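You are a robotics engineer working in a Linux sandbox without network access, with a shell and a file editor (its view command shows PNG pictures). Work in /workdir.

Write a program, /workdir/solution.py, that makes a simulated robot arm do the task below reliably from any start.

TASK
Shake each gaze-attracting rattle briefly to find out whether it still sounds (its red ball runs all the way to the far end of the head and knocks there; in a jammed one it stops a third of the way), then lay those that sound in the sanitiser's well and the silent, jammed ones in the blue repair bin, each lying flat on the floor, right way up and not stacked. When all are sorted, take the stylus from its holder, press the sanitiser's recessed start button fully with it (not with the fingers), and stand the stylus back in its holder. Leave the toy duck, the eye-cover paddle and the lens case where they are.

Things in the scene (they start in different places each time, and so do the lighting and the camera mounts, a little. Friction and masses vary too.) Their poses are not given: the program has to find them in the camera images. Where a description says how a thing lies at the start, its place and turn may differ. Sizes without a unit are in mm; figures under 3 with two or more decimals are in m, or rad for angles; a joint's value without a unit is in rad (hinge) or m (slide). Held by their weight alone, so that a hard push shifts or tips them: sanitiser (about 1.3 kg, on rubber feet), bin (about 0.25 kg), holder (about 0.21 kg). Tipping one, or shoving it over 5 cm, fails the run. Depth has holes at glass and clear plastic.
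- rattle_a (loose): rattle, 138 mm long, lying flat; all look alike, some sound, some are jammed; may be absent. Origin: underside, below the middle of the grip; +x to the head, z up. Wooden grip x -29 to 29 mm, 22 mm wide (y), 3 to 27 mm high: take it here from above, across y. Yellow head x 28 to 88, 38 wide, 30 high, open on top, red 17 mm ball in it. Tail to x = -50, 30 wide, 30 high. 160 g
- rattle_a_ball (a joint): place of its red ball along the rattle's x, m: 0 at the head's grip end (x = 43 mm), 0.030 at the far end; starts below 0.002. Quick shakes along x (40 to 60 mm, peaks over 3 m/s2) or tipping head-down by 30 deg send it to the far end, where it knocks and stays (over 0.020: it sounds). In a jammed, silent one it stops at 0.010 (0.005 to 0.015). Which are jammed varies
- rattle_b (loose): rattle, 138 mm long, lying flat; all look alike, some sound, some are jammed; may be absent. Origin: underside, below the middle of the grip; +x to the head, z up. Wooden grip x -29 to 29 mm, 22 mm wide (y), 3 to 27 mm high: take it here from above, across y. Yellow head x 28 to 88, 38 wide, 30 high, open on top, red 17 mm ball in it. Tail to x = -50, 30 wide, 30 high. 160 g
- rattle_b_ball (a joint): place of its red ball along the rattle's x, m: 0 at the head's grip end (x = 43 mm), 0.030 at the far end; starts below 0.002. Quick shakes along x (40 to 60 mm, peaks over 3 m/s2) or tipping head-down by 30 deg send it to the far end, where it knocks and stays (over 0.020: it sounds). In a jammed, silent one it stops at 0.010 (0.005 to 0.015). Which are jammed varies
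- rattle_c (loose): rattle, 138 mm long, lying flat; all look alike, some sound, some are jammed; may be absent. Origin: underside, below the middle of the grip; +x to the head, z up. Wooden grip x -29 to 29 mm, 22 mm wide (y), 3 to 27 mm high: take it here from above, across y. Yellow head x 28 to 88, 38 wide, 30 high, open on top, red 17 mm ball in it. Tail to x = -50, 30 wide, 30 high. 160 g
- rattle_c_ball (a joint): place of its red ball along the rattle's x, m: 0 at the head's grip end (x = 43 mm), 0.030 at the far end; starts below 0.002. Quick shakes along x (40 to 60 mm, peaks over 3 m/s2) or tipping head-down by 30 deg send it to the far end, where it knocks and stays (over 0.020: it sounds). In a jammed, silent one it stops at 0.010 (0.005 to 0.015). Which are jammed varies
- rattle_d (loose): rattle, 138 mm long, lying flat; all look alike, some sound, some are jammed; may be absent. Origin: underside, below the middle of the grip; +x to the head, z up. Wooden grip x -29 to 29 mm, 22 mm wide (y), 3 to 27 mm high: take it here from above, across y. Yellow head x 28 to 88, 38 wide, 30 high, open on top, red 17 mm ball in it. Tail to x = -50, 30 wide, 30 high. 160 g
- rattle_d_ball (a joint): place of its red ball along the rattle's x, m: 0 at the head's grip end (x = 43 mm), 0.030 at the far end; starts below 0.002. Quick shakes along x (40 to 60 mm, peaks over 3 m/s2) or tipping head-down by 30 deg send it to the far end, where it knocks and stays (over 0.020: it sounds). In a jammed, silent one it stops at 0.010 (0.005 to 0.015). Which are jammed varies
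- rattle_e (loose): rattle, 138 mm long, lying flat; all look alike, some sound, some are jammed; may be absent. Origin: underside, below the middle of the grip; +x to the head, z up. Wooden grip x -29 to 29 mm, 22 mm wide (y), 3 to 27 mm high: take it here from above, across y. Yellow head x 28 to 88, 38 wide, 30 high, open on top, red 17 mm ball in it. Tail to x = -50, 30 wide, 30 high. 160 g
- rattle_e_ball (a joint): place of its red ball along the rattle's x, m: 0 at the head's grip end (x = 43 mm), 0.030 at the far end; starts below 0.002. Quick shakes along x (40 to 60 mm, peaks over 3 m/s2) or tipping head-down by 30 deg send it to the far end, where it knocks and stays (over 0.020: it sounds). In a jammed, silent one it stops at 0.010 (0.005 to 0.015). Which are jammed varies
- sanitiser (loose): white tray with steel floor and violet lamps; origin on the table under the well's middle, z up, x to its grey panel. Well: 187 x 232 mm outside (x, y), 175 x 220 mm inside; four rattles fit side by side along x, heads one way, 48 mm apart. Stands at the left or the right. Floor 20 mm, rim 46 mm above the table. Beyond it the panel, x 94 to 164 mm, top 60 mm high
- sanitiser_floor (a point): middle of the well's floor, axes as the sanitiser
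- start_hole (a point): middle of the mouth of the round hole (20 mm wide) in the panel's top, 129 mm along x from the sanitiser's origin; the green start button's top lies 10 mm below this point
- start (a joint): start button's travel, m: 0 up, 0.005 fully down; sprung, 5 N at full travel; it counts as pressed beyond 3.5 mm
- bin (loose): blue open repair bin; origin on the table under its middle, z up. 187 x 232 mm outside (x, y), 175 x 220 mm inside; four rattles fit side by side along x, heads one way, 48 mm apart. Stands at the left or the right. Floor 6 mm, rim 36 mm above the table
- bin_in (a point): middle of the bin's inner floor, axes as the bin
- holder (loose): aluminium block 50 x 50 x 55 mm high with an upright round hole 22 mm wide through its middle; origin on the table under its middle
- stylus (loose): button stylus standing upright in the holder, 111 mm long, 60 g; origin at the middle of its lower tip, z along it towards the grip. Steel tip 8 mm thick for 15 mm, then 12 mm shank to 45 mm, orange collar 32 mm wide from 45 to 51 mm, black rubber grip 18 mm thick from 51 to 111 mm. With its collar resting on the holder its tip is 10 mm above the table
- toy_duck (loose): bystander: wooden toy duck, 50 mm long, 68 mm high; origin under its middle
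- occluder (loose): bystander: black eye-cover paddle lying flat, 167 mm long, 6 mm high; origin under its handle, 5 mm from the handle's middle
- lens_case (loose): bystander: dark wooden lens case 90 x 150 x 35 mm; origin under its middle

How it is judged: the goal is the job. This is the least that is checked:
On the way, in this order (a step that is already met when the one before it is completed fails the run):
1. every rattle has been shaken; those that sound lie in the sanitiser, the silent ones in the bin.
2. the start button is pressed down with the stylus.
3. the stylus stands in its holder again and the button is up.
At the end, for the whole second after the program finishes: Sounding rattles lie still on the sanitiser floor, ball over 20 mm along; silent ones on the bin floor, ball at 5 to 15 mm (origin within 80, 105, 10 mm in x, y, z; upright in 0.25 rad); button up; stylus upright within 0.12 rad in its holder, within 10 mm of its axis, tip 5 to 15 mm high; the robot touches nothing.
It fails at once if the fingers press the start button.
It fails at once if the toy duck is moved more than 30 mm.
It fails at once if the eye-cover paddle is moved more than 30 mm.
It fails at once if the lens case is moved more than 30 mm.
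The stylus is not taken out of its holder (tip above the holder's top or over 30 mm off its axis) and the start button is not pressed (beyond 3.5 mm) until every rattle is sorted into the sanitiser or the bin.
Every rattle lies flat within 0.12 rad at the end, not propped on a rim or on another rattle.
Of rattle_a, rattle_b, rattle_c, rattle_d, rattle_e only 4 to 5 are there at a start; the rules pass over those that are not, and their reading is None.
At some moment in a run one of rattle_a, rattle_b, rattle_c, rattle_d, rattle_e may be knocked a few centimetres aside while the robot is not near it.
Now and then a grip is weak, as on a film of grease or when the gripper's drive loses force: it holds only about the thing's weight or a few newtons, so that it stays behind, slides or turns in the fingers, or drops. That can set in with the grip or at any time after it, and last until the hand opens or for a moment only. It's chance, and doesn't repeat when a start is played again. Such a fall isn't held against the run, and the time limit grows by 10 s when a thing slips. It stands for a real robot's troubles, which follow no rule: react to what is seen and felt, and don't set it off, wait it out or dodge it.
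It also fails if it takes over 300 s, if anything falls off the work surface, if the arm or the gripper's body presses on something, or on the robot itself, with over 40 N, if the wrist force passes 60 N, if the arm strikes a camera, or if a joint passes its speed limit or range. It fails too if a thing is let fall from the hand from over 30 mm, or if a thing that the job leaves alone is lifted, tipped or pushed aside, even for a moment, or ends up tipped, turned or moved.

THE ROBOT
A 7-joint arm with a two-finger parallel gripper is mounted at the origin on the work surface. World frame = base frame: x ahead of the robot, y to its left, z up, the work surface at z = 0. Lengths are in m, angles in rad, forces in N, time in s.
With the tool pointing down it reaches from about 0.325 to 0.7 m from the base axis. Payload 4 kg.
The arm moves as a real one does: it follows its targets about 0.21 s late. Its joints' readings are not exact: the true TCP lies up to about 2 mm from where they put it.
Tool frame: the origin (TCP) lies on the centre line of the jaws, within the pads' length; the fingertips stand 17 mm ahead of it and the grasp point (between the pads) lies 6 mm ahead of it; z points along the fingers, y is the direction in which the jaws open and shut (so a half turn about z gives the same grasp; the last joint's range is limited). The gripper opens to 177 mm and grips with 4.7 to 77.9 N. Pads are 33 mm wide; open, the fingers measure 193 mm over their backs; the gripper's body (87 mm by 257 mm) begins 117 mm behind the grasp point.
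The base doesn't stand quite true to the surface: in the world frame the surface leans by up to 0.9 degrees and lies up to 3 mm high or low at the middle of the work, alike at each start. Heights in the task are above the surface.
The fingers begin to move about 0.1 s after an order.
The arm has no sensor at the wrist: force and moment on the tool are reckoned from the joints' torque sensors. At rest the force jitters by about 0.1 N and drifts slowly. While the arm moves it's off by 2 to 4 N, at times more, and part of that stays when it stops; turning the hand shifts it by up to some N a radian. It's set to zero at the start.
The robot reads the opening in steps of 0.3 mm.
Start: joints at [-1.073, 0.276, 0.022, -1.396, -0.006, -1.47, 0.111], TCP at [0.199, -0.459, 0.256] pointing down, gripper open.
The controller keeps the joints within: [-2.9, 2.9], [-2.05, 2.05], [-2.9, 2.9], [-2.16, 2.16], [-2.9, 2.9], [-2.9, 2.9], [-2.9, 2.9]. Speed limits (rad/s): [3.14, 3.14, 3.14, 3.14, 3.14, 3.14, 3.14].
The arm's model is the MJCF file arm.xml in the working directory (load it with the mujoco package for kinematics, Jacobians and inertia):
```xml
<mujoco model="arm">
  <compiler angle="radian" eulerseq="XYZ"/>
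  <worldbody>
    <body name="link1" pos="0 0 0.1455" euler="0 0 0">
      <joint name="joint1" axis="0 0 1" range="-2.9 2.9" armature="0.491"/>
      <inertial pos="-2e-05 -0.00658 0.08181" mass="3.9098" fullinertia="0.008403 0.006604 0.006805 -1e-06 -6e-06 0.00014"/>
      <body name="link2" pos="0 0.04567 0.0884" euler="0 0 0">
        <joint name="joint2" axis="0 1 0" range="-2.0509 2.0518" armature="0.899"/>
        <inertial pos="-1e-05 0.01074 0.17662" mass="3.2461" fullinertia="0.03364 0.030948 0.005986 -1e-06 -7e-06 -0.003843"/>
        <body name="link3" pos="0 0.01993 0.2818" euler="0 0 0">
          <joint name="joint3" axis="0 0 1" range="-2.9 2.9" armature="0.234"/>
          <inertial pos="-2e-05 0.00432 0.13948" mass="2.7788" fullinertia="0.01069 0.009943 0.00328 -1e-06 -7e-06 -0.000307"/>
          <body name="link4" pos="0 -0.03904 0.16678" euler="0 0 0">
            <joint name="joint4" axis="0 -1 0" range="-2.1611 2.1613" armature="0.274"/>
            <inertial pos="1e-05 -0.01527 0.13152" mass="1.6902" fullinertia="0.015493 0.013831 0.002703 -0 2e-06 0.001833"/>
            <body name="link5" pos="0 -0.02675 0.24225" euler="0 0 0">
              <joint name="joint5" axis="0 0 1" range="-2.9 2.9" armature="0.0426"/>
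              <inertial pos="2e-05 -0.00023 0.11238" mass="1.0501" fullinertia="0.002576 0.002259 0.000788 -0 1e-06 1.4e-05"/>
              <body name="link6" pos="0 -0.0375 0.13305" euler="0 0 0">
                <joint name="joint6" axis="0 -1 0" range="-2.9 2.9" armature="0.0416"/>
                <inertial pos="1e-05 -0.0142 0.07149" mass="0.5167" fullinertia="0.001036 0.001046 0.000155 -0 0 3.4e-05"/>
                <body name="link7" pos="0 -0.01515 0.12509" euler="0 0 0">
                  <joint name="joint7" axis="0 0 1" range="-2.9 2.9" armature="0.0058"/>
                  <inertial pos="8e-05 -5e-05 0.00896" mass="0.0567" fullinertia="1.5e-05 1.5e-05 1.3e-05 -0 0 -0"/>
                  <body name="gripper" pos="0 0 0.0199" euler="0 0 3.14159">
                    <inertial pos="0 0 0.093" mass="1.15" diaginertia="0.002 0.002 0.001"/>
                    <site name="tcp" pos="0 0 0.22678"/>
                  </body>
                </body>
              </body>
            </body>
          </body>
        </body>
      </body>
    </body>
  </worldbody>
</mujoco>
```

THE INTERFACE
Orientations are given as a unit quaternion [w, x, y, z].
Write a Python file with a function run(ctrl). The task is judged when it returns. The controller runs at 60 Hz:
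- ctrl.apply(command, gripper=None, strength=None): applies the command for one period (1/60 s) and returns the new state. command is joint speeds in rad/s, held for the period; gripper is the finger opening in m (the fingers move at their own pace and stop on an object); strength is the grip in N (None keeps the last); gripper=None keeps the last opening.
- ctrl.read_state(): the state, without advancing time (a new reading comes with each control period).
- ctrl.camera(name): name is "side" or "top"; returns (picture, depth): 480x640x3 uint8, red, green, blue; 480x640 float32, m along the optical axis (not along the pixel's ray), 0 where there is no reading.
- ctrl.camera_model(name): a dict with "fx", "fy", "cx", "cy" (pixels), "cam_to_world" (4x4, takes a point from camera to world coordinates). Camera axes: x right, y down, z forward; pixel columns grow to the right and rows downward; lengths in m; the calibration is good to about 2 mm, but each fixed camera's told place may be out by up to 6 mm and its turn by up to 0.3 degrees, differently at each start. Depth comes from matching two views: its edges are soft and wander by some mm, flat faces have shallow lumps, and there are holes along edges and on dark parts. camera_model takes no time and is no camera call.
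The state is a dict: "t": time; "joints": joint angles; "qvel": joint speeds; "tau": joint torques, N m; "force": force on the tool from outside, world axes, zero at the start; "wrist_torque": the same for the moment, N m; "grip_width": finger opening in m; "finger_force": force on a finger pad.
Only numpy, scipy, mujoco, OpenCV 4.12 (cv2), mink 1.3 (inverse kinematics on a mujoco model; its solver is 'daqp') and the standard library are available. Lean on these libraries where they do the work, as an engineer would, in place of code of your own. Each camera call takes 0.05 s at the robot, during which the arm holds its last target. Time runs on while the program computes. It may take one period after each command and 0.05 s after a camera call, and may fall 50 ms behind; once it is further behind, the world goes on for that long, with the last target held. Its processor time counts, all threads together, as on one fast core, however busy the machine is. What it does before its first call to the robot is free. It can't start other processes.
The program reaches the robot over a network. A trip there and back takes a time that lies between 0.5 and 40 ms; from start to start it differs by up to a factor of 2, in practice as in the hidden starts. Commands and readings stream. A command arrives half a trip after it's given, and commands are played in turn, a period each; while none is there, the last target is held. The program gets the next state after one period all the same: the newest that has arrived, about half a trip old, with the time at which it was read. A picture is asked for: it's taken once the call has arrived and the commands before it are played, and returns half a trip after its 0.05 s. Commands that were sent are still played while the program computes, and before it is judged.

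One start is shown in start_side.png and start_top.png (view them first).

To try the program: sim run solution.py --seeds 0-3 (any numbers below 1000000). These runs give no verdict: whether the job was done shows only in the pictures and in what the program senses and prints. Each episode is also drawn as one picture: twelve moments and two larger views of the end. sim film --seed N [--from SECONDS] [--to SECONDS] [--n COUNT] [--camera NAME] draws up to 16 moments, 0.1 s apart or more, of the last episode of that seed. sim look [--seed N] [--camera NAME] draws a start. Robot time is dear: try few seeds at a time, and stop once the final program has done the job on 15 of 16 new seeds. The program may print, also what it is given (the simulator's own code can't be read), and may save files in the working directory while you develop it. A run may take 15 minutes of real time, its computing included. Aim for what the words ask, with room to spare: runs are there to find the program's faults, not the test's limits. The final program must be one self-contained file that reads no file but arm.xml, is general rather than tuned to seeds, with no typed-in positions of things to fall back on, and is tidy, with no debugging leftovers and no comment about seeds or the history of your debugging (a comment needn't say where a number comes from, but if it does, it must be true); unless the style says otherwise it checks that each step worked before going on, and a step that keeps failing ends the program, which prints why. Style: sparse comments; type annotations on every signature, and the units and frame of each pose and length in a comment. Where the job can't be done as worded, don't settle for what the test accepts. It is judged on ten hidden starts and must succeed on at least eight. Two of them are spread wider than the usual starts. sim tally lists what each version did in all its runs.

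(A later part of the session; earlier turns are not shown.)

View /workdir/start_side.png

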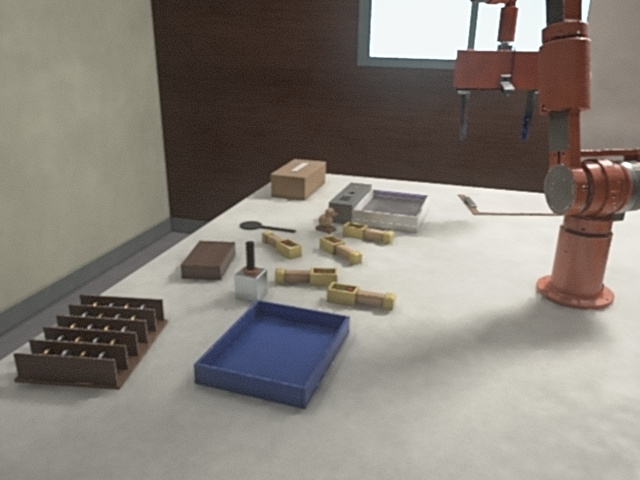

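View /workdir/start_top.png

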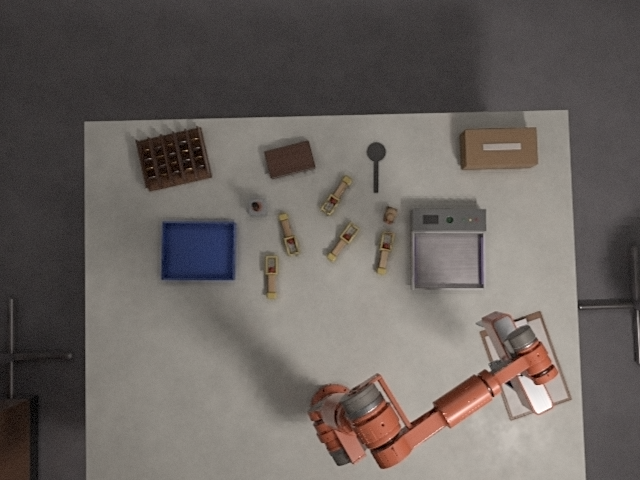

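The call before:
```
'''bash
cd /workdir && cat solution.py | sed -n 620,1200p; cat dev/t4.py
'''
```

```text
        """Axis (m) of the stylus, if it stands in the holder."""
        for mask in blobs(cv2.blur(self.height, (3, 3)) > 0.088):
            rough = MAP_XY[mask].mean(0)
            distance = np.linalg.norm(MAP_XY - rough, axis=-1)
            block = np.median(self.height[(distance > 0.017) & (distance < 0.023)])
            around = np.percentile(self.height[(distance > 0.040) & (distance < 0.050)], 60)
            if mask.sum() > 10 and abs(block - HOLDER_Z) < 0.02 and around < 0.035:
                return fit_stylus(self.camera, self.colour, rough)
        return None

    def stylus_stands_in(self, hole: Array) -> bool:
        """Whether the stylus has been left standing on the button, whose hole is there (m)."""
        near = hole + box_points((-0.012, 0.012, 0.012), step=CELL)
        return bool(self.camera.sample(self.elevation, near[None], 0.16).max() > 0.135)

    def fallen_stylus(self, before: "Scene") -> tuple[Array, float]:
        """Flat pose (x away from the tip) and height (m) of the middle of a lying stylus's grip:
        something dark with an orange end that was not there at an earlier look."""
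        reddened = cv2.blur(self.tint[..., 1] - np.maximum(before.tint[..., 1], 0), (3, 3))
        shade = self.colour.max(-1)
        darkened = (shade < 0.6 * before.colour.max(-1)) & ~self.overhead
        for black in (0.3, 0.22, 0.42):
            for mask in blobs(self.map((darkened & (shade < black)).astype(np.float32), LYING_Z) > 0.5)[:8]:
                if not 80 < mask.sum() < 500:
                    continue
                middle = MAP_XY[mask].mean(0)
                axis = np.linalg.svd(MAP_XY[mask] - middle, full_matrices=False)[2][0]
                reach = np.linspace(0.02, 0.04, 9)[:, None] * axis
                collar = self.camera.sample(reddened, middle + np.array([-reach, reach]), LYING_Z).max(1)
                if collar.max() > 0.08:
                    axis = axis if collar[0] > collar[1] else -axis
                    z = max(np.percentile(self.map(self.elevation, LYING_Z)[mask], 70) - 0.008, LYING_Z)
                    return np.r_[self.camera.slide(np.r_[middle, LYING_Z], z), np.arctan2(axis[1], axis[0])], z
        raise Setback("the stylus is not to be seen")

    def rattle_guesses(self, trays: list[Tray]) -> list[Array]:
        """Rough flat poses where a yellow head, a wooden grip and a yellow tail line up, best first."""
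        grid = MAP_XY[::2, ::2]
        tint = self.camera.sample(self.tint * ~self.overhead[..., None], grid, 0.03)
        raised = self.height[::2, ::2] > 0.012
        for tray in trays:
            well = inside(to_local(tray.flat, grid), WELL)
            tint[well] -= 0.7 * np.minimum(np.percentile(tint[well], 25, axis=0), 0)
        yellow, wood = cv2.split(cv2.blur(tint, (3, 3)))
        cells = np.argwhere((wood > 0.03) & raised)
        places = grid[tuple(cells.T)]
        yaws = np.linspace(-np.pi, np.pi, 48, endpoint=False)

        def along(image: Array, points: list[list[float]]) -> Array:
            offsets = np.array([to_table(np.array([0, 0, yaw]), points) for yaw in yaws])
            at = np.rint(cells[:, None, None] + offsets / (2 * CELL)).astype(int)
            at = np.clip(at, 0, np.array(image.shape) - 1)
            return np.maximum(image[at[..., 0], at[..., 1]], 0)

        head = along(yellow, [[0.055, 0.015], [0.055, -0.015], [0.075, 0.015], [0.075, -0.015], [0.084, 0]])
        tail = along(yellow, [[-0.039, 0]])[..., 0]
        grip = along(wood, [[-0.018, 0], [0, 0], [0.018, 0]]).min(-1)
        scores = np.cbrt(np.sqrt(head.mean(-1) * head.min(-1)) * tail * grip)
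        guesses: list[Array] = []
        while len(guesses) < 18 and scores.max(initial=0) > 0.03:
            place, yaw = np.unravel_index(scores.argmax(), scores.shape)
            guesses.append(np.r_[places[place], yaws[yaw]])
            scores[np.linalg.norm(places - places[place], axis=1) < 0.022] = 0
        return guesses

    def find_rattles(self, trays: list[Tray]) -> list[Rattle]:
        fits = []
        for guess in self.rattle_guesses(trays):
            middle = to_table(guess, [MIDDLE, 0])
            tray = next((tray for tray in trays if inside(to_local(tray.flat, middle), WELL, 0.006)), None)
            rattle, quality = fit_rattle(self.camera, self.tint, guess, tray.floor if tray else 0.0)
            rattle.tray = tray
            fits.append((quality, rattle))
        rattles: list[Rattle] = []
        for quality, rattle in sorted(fits, key=lambda fit: -fit[0]):
            heights = [lookup(self.height, to_table(rattle.flat, box_points(part, -0.004))).mean()
                       for part in (HEAD, GRIP, TAIL)]
            shared = sum(inside(to_local(other.flat, rattle.body()), RATTLE).mean() for other in rattles)
            if quality > 0.65 and min(heights) > rattle.z + 0.008 and shared < 0.4:
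                rattles.append(rattle)
        for rattle in rattles:
            body = rattle.body()
            on_rim = any(inside(local, WELL, 0.003).any() and not inside(local, WELL, 0.004).all()
                         for local in (to_local(tray.flat, body) for tray in trays))
            crossed = any(inside(to_local(other.flat, body), RATTLE, -0.009).any()
                          for other in rattles if other is not rattle)
            self.measure_lie(rattle, on_rim or crossed)
        return rattles

    def measure_lie(self, rattle: Rattle, overlaps: bool) -> None:
        """Takes the height and pitch of a rattle that is propped on something from the depth."""
        spine = box_points((-0.042, 0.022, 0.004), step=CELL)
        slope, top = np.polyfit(spine[:, 0], lookup(self.height, to_table(rattle.flat, spine)), 1)
        rattle.propped = overlaps or top - 0.027 > rattle.z + 0.012
        if rattle.propped and top - 0.027 > rattle.z + 0.004:
            rattle.z, rattle.pitch = top - 0.027, np.clip(-np.arctan(slope), -0.4, 0.4)
            rattle.flat = fit_rattle(self.camera, self.tint, rattle.flat, rattle.z)[0].flat

    def without(self, rattle: Rattle) -> Array:
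        """The map of obstacle heights (m) once the rattle has been taken away."""
        local = to_local(rattle.flat, MAP_XY)
        own = inside(local, HEAD, 0.007) | inside(local, GRIP, 0.008) | inside(local, TAIL, 0.007)
        return np.where(own & (self.obstacles < rattle.z + 0.045), rattle.z, self.obstacles)


def clearance(obstacles: Array, z: float) -> Array:
    """Map of the distance (m) to the nearest obstacle higher than z (m)."""
    return CELL * cv2.distanceTransform((obstacles <= z).astype(np.uint8), cv2.DIST_L2, 5)


def verdict(ball: float | None) -> str | None:
    """The tray for a shaken rattle with its ball (m along the run) there; None if unclear."""
    if ball is not None and 0.023 < ball < 0.036:
        return "sanitiser"
    if ball is not None and 0.005 < ball < 0.015:
        return "bin"
    return None


def is_sorted(rattle: Rattle) -> bool:
    return rattle.tray is not None and verdict(rattle.ball) == rattle.tray.name and not rattle.propped


def untidiness(rattle: Rattle) -> float:
    """How far (m) a rattle in a tray sticks out sideways from the slot that it fits best."""
    y = to_local(rattle.tray.flat, rattle.body())[:, 1]
    return min(np.abs(y - slot).max() for slot in SLOTS)


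def free_slot(tray: Tray, others: list[Rattle], obstacles: Array) -> Array | None:
    """Flat pose for one more rattle in the tray."""
    core = box_points(RATTLE, -0.008)
    nudges = sorted(np.linspace(-0.024, 0.024, 13), key=abs)  # m
    for y in (slot + nudge for nudge in nudges for slot in SLOTS if abs(slot + nudge) < 0.078):
        flat = np.r_[to_table(tray.flat, [-MIDDLE, y]), tray.flat[2]]
        taken = any(inside(to_local(flat, other.body()), RATTLE, 0.005).any() for other in others)
        if not taken and np.percentile(lookup(obstacles, to_table(flat, core)), 80) < tray.floor + 0.020:
            return flat
    return None


def shaking_pose(obstacles: Array, near: Array, eye: Array) -> Array:
    """Hand pose low over a clear patch near a place (m), where the rattle's head shows past the
    gripper's body to a camera above eye (m)."""
    padded = cv2.dilate(obstacles, np.ones((9, 9)))
    stroke = (RATTLE[0] - 0.03, RATTLE[1] + 0.03, RATTLE[2])
    swept, around = box_points(stroke, 0.008, 0.015), box_points(stroke, 0.045, 0.015)
    allowed = (MAP_RADIUS > REACH[0]) & (MAP_RADIUS < 0.62) & (MAP_AZIMUTH > -0.8) & (MAP_AZIMUTH < 1.4)
    choices = []
    for place in MAP_XY[::10, ::10][allowed[::10, ::10]]:
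        for turn in np.linspace(-2.0, 0.0, 9):  # the wrist's motor overhangs the other side
            flat = np.r_[place, np.arctan2(place[1], place[0]) + turn]
            if to_local(flat, eye)[0] < 0.08 or np.hypot(*place) - 0.06 * abs(np.cos(turn)) < REACH[0]:
                continue
            below = lookup(padded, to_table(flat, swept)).max()
            cost = (below + 0.5 * lookup(padded, to_table(flat, around)).mean()
                    + 0.02 * np.linalg.norm(place - near) + 0.01 * abs(place[1]))
            choices.append((cost, hand_pose(flat, below + GRASP_Z + TEST_GAP)))
    return min(choices, key=lambda choice: choice[0])[1]


def open_place(obstacles: Array, near: Array) -> Array:
    """A place (m) near another (m) with room for the hand to lean over either way."""
    room = np.minimum(clearance(obstacles, 0.0) / 0.14, clearance(obstacles, 0.055) / 0.26)
    merit = np.minimum(room, 1) - 0.1 * np.linalg.norm(MAP_XY - near, axis=-1)
    return best_place(merit, (MAP_RADIUS > 0.42) & (MAP_RADIUS < 0.54) & (MAP_AZIMUTH > -0.8) & (MAP_AZIMUTH < 1.4))


# ---------------------------------------------------------------- job

class Job:
    def __init__(self, ctrl: Any, model: mujoco.MjModel) -> None:
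        self.arm = Arm(ctrl, model)
        self.top, self.side = Camera(ctrl, "top"), Camera(ctrl, "side")
        self.trays: dict[str, Tray] = {}
        self.hole = np.zeros(2)  # m, middle of the button's hole
        self.rattle_count: int | None = None  # as at the first look
        self.crowded: Tray | None = None  # a tray whose rattles must be lined up to make room

    def say(self, text: str) -> None:
        print(f"{self.arm.state['t']:6.1f} s  {text}")

    def calibrate(self) -> None:
        """Finds the table by sight and touch, then lines the top camera up with the hand."""
        colour, depth = self.top.shoot(5)
        plane = (self.top.level(colour, depth) + self.side.level(*self.side.shoot(2))) / 2
        self.arm.table_to_base = plane_frame(plane)
        scene = Scene(self.top, colour / self.top.white, depth)
        self.touch_table(scene)
        self.align_top_camera(scene)

    def touch_table(self, scene: Scene) -> None:
        arm = self.arm
        merit = np.minimum(clearance(scene.obstacles, 0.0), 0.06) - 0.03 * np.linalg.norm(MAP_XY - [0.5, 0], axis=-1)
        place = best_place(merit, (MAP_RADIUS > 0.39) & (MAP_RADIUS < 0.62))
        arm.opening = 0.0
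        arm.travel(np.r_[place, SAFE_Z, 0, 0])
        arm.resync()
        arm.line(np.r_[place, 0.045, 0, 0])
        arm.feel_down(0.016, 0.025, 7.0)
        height = arm.feel_down(-0.016, 0.012, 6.0)
        if height is None or height > 0.014:
            raise Failure("the table is not felt where it was seen")
        arm.table_to_base[2, 3] += height

    def align_top_camera(self, scene: Scene) -> None:
        """Shows the fingers to the top camera over plain patches, pointing both ways round the
        base so that an error in where they seem to end cancels."""
        arm = self.arm
        opening, z, pitch = 0.06, 0.16, -0.8  # m, m, rad
        arm.opening = opening
        grey = scene.map(scene.colour, z).mean(-1)
        clutter = cv2.blur(np.abs(1 - grey) + 8 * np.abs(cv2.Laplacian(grey, -1, ksize=3)), (45, 45))
        ring = (MAP_RADIUS > 0.39) & (MAP_RADIUS < 0.60)
        patches = [best_place(-clutter, ring & (np.abs(MAP_AZIMUTH - sector) < 0.25)) for sector in (-0.6, 0.0, 0.6)]
        sightings = []
        for way in (1, -1):
            poses = [hand_pose_round_base(place, z, way * np.pi / 2, pitch) for place in patches[::way]]
            arm.travel(np.r_[poses[0][:4], 0])
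            arm.line(poses[0])
            for pose in poses:
                arm.travel(pose)
                arm.settle()
                change = np.abs(self.top.shoot(2)[0] - scene.colour).mean(-1) / (scene.colour.mean(-1) + 0.1)
                offset, match = finger_offset(self.top, change, arm.measured_pose(), opening)
                if match > 0.75:
                    sightings.append([pose[:2], offset, [np.cos(pose[3]), np.sin(pose[3])]])
        if len(sightings) < 3:
            raise Failure("the top camera does not show the fingers")
        places, offsets, headings = np.swapaxes(sightings, 0, 1)
        eye = self.top.to_table[:2, 3]

        def misfit(values: Array) -> Array:
            moved = to_table(np.r_[eye + values[:2], values[2]], places + offsets - eye)
            return np.r_[(moved - places - values[3] * headings).ravel(), 0.3 * values[2:]]

        x, y, turn, _ = least_squares(misfit, np.zeros(4), loss="soft_l1", f_scale=0.002).x
        self.top.to_table[:3, :3] = Rotation.from_rotvec([0, 0, turn]).as_matrix() @ self.top.to_table[:3, :3]
        self.top.to_table[:2, 3] += [x, y]
        self.say(f"top camera corrected by {x * 1000:+.1f}, {y * 1000:+.1f} mm")

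    def look(self) -> Scene:
        """Swings the empty hand aside and looks from above. A hand that is already far out
        crosses over, to uncover what lies beneath it."""
        x, y = self.arm.pose()[:2]
        azimuth = np.copysign(1.35, y if abs(np.arctan2(y, x)) < 1.08 else -y)
        self.arm.travel(np.array([0.43 * np.cos(azimuth), 0.43 * np.sin(azimuth), SAFE_Z, 0.6 * azimuth, 0]))
        self.arm.wait(0.1)
        return Scene(self.top, *self.top.shoot(4))

    def find_trays(self, scene: Scene) -> None:
        """Finds the trays; one that is hidden now is taken to be where it was last seen."""
        sanitiser, repair_bin = scene.find_sanitiser(), scene.find_bin()
        if sanitiser:
            self.trays["sanitiser"], self.hole = sanitiser
        if repair_bin:
            self.trays["bin"] = repair_bin
        if len(self.trays) < 2:
            raise Setback("the sanitiser or the bin is not to be seen")

    def free_hand(self) -> None:
        """Sets down whatever is still held and eases the fingers open."""
        arm = self.arm
        width, arm.held_width = arm.held_width, None
        if width is not None and arm.state["grip_width"] > width - 0.008:
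            arm.feel_down(0.003 + PAD_HALF * abs(np.sin(arm.pose()[4])), 0.02, 6.0)
        arm.set_opening(min(arm.state["grip_width"] + 0.014, 0.177))

    def carry(self, goal: Array, obstacles: Array, outline: Box = RATTLE) -> None:
        """Takes the held thing, with this outline about the hand, to a hand pose by the lowest way round."""
< truncated lines 271-293 >
...rays(scene)
                rattles = scene.find_rattles(list(self.trays.values()))
                self.rattle_count = self.rattle_count or max(len(rattles), FEWEST_RATTLES)
                rattle = self.next_rattle(rattles)
                if rattle is None and len(rattles) < self.rattle_count:
                    raise Setback("a rattle is not to be seen")
                if rattle is None:
                    self.say(f"all {len(rattles)} rattles lie sorted")
                    return
                if rattle.ball is None:
                    self.roll(rattle, scene.without(rattle))
                else:
                    self.sort_one(rattle, scene.without(rattle), [other for other in rattles if other is not rattle])
            except Setback as setback:
                trouble = str(setback)
                self.say(f"setback: {trouble}")
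                self.free_hand()
        raise Failure(f"sorting keeps failing: {trouble}")

    def next_rattle(self, rattles: list[Rattle]) -> Rattle | None:
        """One that is in the way in a tray, or else the topmost, or else the nearest unsorted one."""
        crowded, self.crowded = self.crowded, None
        crowd = [rattle for rattle in rattles if crowded and rattle.tray and rattle.tray.name == crowded.name]
        if crowd:
            return max(crowd, key=untidiness)
        return min((rattle for rattle in rattles if not is_sorted(rattle)), default=None,
                   key=lambda rattle: np.hypot(*rattle.flat[:2]) - 20 * rattle.z - 0.1 * (rattle.ball is None))

    def sort_one(self, rattle: Rattle, obstacles: Array, others: list[Rattle]) -> None:
        spot = shaking_pose(obstacles, rattle.flat[:2], self.top.to_table[:2, 3])
        along = self.pick(rattle, obstacles)
        self.carry(spot, obstacles)
        tray = self.test(along)
        self.check_seat()
        slot = free_slot(tray, others, obstacles)
        if slot is None:
            self.crowded = tray
            raise Setback(f"no room is left in the {tray.name}")
        if not self.lower(np.r_[to_table(slot, [along, 0]), slot[2]], tray.floor, obstacles):
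            self.carry(spot, obstacles)
            raise Setback(f"something is in the way in the {tray.name}")
        self.arm.set_opening(RELEASE)

    def pick(self, rattle: Rattle, obstacles: Array) -> float:
        """Grips the rattle and returns where on its x (m)."""
        arm = self.arm
        room = clearance(obstacles, rattle.z + 0.012)
        finger = box_points((-PAD_HALF, PAD_HALF, FINGER_THICK / 2), step=0.004)

        def margin(choice: tuple[float, float]) -> float:
            opening, along = choice  # m, m along the rattle's x
            pads = [finger + [along, side * (opening + FINGER_THICK) / 2] for side in (-1, 1)]
            outer = lookup(room, to_table(rattle.flat, pads)).min()
            return min(outer, opening / 2 - GRIP[2]) - 0.4 * abs(along) - 0.05 * abs(opening - RELEASE)

        opening, along = max(((opening, along) for opening in np.arange(0.030, 0.051, 0.002)
                              for along in (0.0, -0.005)), key=margin)
        grasp = hand_pose(np.r_[to_table(rattle.flat, [along, 0]), rattle.flat[2]], rattle.z + GRASP_Z, rattle.pitch)
        before = chroma(self.side.shoot(1)[0])
        arm.opening = opening
        arm.travel(at_height(grasp, SAFE_Z))
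        self.check_unmoved(rattle, before)
        arm.line(at_height(grasp, rattle.z + 0.040))
        if arm.feel_down(grasp[2], 0.022, 7.0) is not None:
            arm.rise(SAFE_Z)
            raise Setback("the fingers met something on the way to the grip")
        arm.grip((0.018, 0.027), 55.0)
        return along

    def check_unmoved(self, rattle: Rattle, before: Array) -> None:
        """Compares the side camera's view of the rattle with an earlier chroma picture."""
        points = to_table(rattle.flat, box_points(RATTLE, 0.01))[None]
        old, new = (np.maximum(self.side.sample(tint, points, rattle.z + 0.02), 0)
                    for tint in (before, chroma(self.side.shoot(1)[0])))
        if (old * new).sum() + 0.1 < 0.94 * np.linalg.norm(old) * np.linalg.norm(new):
            raise Setback("the rattle has moved")

    def test(self, along: float) -> Tray:
        """Shakes the rattle, held at along (m) on its x, and tells from its ball where it belongs."""
        arm = self.arm
        run = np.arange(0.004, 0.042, 0.001)  # m
        for _ in range(2):
            arm.shake()
            pose = arm.measured_pose()
            flat = np.r_[to_table(pose[[0, 1, 3]], [BALL_HOME - along, 0]), pose[3]]
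            track, z = to_table(flat, np.c_[run, 0 * run]), pose[2] - GRASP_Z + 0.02
            red = chroma(self.top.shoot(3)[0])[..., 1]
            profile = self.top.sample(red, track[None], z)[0]
            ball = to_local(flat, self.top.spot(red, track[profile.argmax()], z, 0.009))[0]
            self.say(f"shaken: the ball is {ball * 1000:.1f} mm along")
            if profile.max() > 0.08 and verdict(ball):
                return self.trays[verdict(ball)]
        raise Setback("the ball's place stays unclear")

    def check_seat(self) -> None:
        """Lowers the held rattle almost to the table: one that has slid or turned meets it."""
        arm = self.arm
        arm.check_firm()
        if arm.pose()[2] < GRASP_Z + TEST_GAP + 0.005 and arm.feel_down(GRASP_Z + 0.004, 0.018, 4.5) is not None:
            raise Setback("the rattle has shifted in the fingers")

    def lower(self, flat: Array, floor: float, obstacles: Array) -> bool:
        """Brings the held rattle down, the hand at a flat pose; true if it got to the floor (m)."""
        arm = self.arm
        rest = floor + GRASP_Z
        self.carry(hand_pose(flat, rest + 0.040), obstacles)
        height = arm.feel_down(rest - 0.004, 0.022, 5.0)
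        if height is not None and height > rest + 0.004:
            height = arm.feel_down(rest, 0.012, 8.0)  # levels one that has turned in the fingers
        return height is None or height < rest + 0.018

    def roll(self, rattle: Rattle, obstacles: Array) -> None:
        """Takes a rattle that is not right way up to open ground and rolls it onto its next face."""
        arm = self.arm
        self.say("a rattle is not right way up")
        lean, low = 0.6, 0.013  # rad, m
        hand = hand_pose_round_base(open_place(obstacles, rattle.flat[:2]), GRASP_Z, 0.0)
        along = self.pick(rattle, obstacles)
        if not self.lower(hand[[0, 1, 3]], 0.0, obstacles):
            raise Setback("something is in the way on the table")
        arm.set_opening(RELEASE)
        ends = np.r_[to_table(hand[[0, 1, 3]], [MIDDLE - along, 0]), SAFE_Z, hand[3] + np.pi / 2, 0]
        arm.travel(ends)
        arm.opening = 0.165
        arm.line(np.r_[ends[:4], -lean])
        arm.line(at_height(arm.pose(), 0.055))
        if arm.feel_down(low, 0.022, 7.0) is not None:
            raise Setback("the fingers met something on the way to the rattle's ends")
        arm.grip((0.13, 0.145), 40.0)
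        arm.rise(0.035)
        arm.line(np.r_[arm.pose()[:4], lean])
        arm.feel_down(low, 0.018, 5.0)
        arm.set_opening(0.165)
        arm.wait(0.3)

    def start_sanitiser(self) -> None:
        """Presses the button with the stylus, until a look shows the stylus back in its holder."""
        before = scene = self.look()
        self.find_trays(scene)
        holder = scene.stylus_in_holder()
        if holder is None:
            raise Failure("no stylus is to be seen in the holder")
        pressed, misses, trouble = False, 0, "the stylus does not reach the button's full depth"
        for _ in range(7):
            stowed = scene.stylus_in_holder()
            if pressed and stowed is not None:
                return
            try:
                if stowed is not None:
                    holder = stowed
                    self.take_stylus(holder, STOWED_Z)
                    pressed = self.press_button(self.hole + SEARCH[max(misses - 1, 0)])
                    misses += not pressed
                    self.withdraw_stylus()
                    self.stow_stylus(np.r_[holder, STOWED_Z + STYLUS_GRASP, 0, 0])
                elif scene.stylus_stands_in(self.hole):
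                    self.take_stylus(self.hole, BUTTON_Z)
                    self.stow_stylus(np.r_[holder, STOWED_Z + STYLUS_GRASP, 0, 0])
                else:
                    self.recover_stylus(scene, before, holder)
            except Setback as setback:
                trouble = str(setback)
                self.say(f"setback: {trouble}")
                self.free_hand()
                self.arm.rise(STYLUS_CARRY_Z + 0.01)
            scene = self.look()
        if not pressed or scene.stylus_in_holder() is None:
            raise Failure(f"the stylus step keeps failing: {trouble}")

    def take_stylus(self, axis: Array, tip_z: float) -> None:
        """Lifts the stylus that stands at axis (m) with its tip at tip_z (m)."""
        arm = self.arm
        arm.opening = 0.045
        arm.travel(np.r_[axis, tip_z + 0.14, 0, 0])
        arm.line(at_height(arm.pose(), tip_z + 0.118))
        if arm.feel_down(tip_z + STYLUS_GRASP, 0.025, 7.0) is not None:
            raise Setback("the fingers met something on the way to the stylus")
        arm.grip(STYLUS_WIDTHS, 40.0)
        arm.rise(tip_z + STYLUS_GRASP + 0.003)
        self.withdraw_stylus()

    def withdraw_stylus(self) -> None:
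        """Lifts the stylus off its footing, gripping it afresh first if the grip feels weak."""
        arm = self.arm
        if not arm.is_firm():
            self.say("the grip on the stylus is weak")
            arm.set_opening(0.028)
            arm.grip(STYLUS_WIDTHS, 40.0)
        arm.line(at_height(arm.pose(), STYLUS_CARRY_Z), speed=0.2, accel=0.6)

    def press_button(self, hole: Array) -> bool:
        """Presses down at hole (m); true if the tip met the hard stop at the button's full depth."""
        arm = self.arm
        bottom = BUTTON_Z - BUTTON_TRAVEL + STYLUS_GRASP  # m, fingertips
        arm.follow(sweep(arm.pose(), np.r_[hole, STYLUS_CARRY_Z, 0, 0]))
        height = arm.feel_down(PANEL_Z + 0.004 + STYLUS_GRASP, 0.025, 9.0) or arm.feel_down(bottom - 0.008, 0.012, 10.0)
        pressed = height is not None and height < bottom + 0.007
        self.say(f"button pressed, hard stop {(height - bottom) * 1000:+.1f} mm from where expected" if pressed
                 else "the stylus did not reach the button's full depth")
        arm.rise(arm.pose()[2] + 0.005)
        return pressed

    def stow_stylus(self, stowed: Array) -> None:
        """Feels the held stylus into the holder; with the hand at stowed its collar would rest there."""
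        arm = self.arm
        arm.follow(sweep(arm.pose(), at_height(stowed, arm.pose()[2])))
        on_top = stowed[2] + HOLDER_Z - STOWED_Z  # m, fingertips with the tip on the holder's top
        for offset in (*SEARCH, SEARCH[0]):
            arm.line(np.r_[stowed[:2] + offset, arm.pose()[2:]])
            height = arm.feel_down(stowed[2] + 0.005, 0.025, 7.0) or arm.feel_down(stowed[2] - 0.008, 0.015, 5.0)
            if height is None or height < on_top - 0.008:
                break
            arm.rise(height + 0.005)
        arm.set_opening(0.045)

    def recover_stylus(self, scene: Scene, before: Scene, holder: Array) -> None:
        """Lays a fallen stylus on open ground, grips it there at a slant and swings it upright
        into the holder, whose axis is at holder (m)."""
        arm = self.arm
        flat, z = scene.fallen_stylus(before)
        self.say("the stylus has fallen")
        arm.opening = 0.038
        arm.travel(hand_pose(flat, SAFE_Z))
        arm.line(hand_pose(flat, z + 0.035))
        arm.feel_down(z - 0.009, 0.022, 7.0)
        arm.grip(STYLUS_WIDTHS, 40.0)
        place = open_place(np.maximum(before.obstacles, scene.obstacles), flat[:2])
        self.carry(hand_pose_round_base(place, 0.04, np.pi / 2), scene.obstacles, LYING_STYLUS)
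        self.free_hand()

        flat, _ = self.look().fallen_stylus(before)
        if np.linalg.norm(flat[:2] - place) > 0.05:
            raise Setback("the stylus has rolled away")
        lean = (np.pi / 2 + LYING_SLOPE) / 2
        low = 0.0025 + PAD_HALF * np.sin(lean)  # m, fingertips
        arm.opening = 0.045
        arm.travel(hand_pose(flat, SAFE_Z))
        arm.line(hand_pose(flat, SAFE_Z, lean))
        arm.line(hand_pose(flat, 0.05, lean))
        arm.feel_down(low, 0.022, 7.0)
        arm.grip(STYLUS_WIDTHS, 60.0)
        above_axis = arm.pose()[2] - LYING_Z  # m; it lies behind the axis once the stylus is upright
        arm.rise(0.19)
        arm.line(np.r_[arm.pose()[:4], -lean])
        stowed = hand_pose_round_base(holder, STOWED_Z + STYLUS_GRIP, 1.2, -lean)
        stowed[:2] = to_table(stowed[[0, 1, 3]], [-above_axis, 0])
        self.stow_stylus(stowed)


def run(ctrl: Any) -> None:
    job = Job(ctrl, mujoco.MjModel.from_xml_path("arm.xml"))
    try:
        job.calibrate()
        job.sort_rattles()
        job.start_sanitiser()
        job.sort_rattles()
        job.say("done: the rattles are sorted, the button was pressed and the stylus is back")
    except (Setback, Failure) as failure:
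        job.say(f"stopped: {failure}")
from rp import *
from off import Fake
import glob,inspect,time
SC=[]
for f in sorted(glob.glob('data/cap*')):
    j=S.Job(Fake(pickle.load(open(f,'rb'))),mujoco.MjModel.from_xml_path('arm.xml')); c,D=j.top.shoot(4); j.top.level(c,D); SC.append((f[5:11],j,j.top.to_table,c/j.top.white,D))
for f in glob.glob('data/r*'):
    r=Run(f[6:])
    for x,sc in r.looks(): SC.append((f[5:]+'@%d'%x['t'],r.job,x['T'],x['col'],x['dep']))
src=inspect.getsource(S.Scene.rattle_guesses).replace("np.r_[places[place], yaws[yaw]])","np.r_[places[place], yaws[yaw]]); LOG.append(scores.max())")
import textwrap; S.LOG=[]; ns=S.__dict__; exec(textwrap.dedent(src),ns); S.Scene.rattle_guesses=ns['rattle_guesses']
for name,j,T,c,D in SC:
    j.top.to_table=T; out=[]
    for gain in([1,1,1],[.6,.6,.6],[1.04,1,.94],[.96,1,1.06],[1,1.03,1],[1,.97,1]):
        sc=S.Scene(j.top,(c*gain).astype(np.float32),D); ok=(sc.find_sanitiser() is not None,sc.find_bin() is not None)
        if not out: j.find_trays(sc); TT=list(j.trays.values())
        t0=time.process_time(); rs=sc.find_rattles(TT); t0=time.process_time()-t0; out.append(str(len(rs))+'S'*(not ok[0])+'B'*(not ok[1])+'n'*sum(q.ball is None for q in rs))
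        if len(out)==1:
            S.LOG.clear(); G=sc.rattle_guesses(TT); sco=[max([l for g,l in zip(G,S.LOG) if np.linalg.norm(g[:2]-q.flat[:2])<.015] or [0]) for q in rs]
            sl=[S.free_slot(t,rs,sc.obstacles) for t in TT]; s0=[S.free_slot(t,rs,0*sc.obstacles) for t in TT]
            info=f"score {min(sco):.3f} nG {len(G)} t {t0:.2f} slot same {[a is b or (a is not None and b is not None and np.allclose(a,b)) for a,b in zip(sl,s0)]}"
    print(name,out,info)
```

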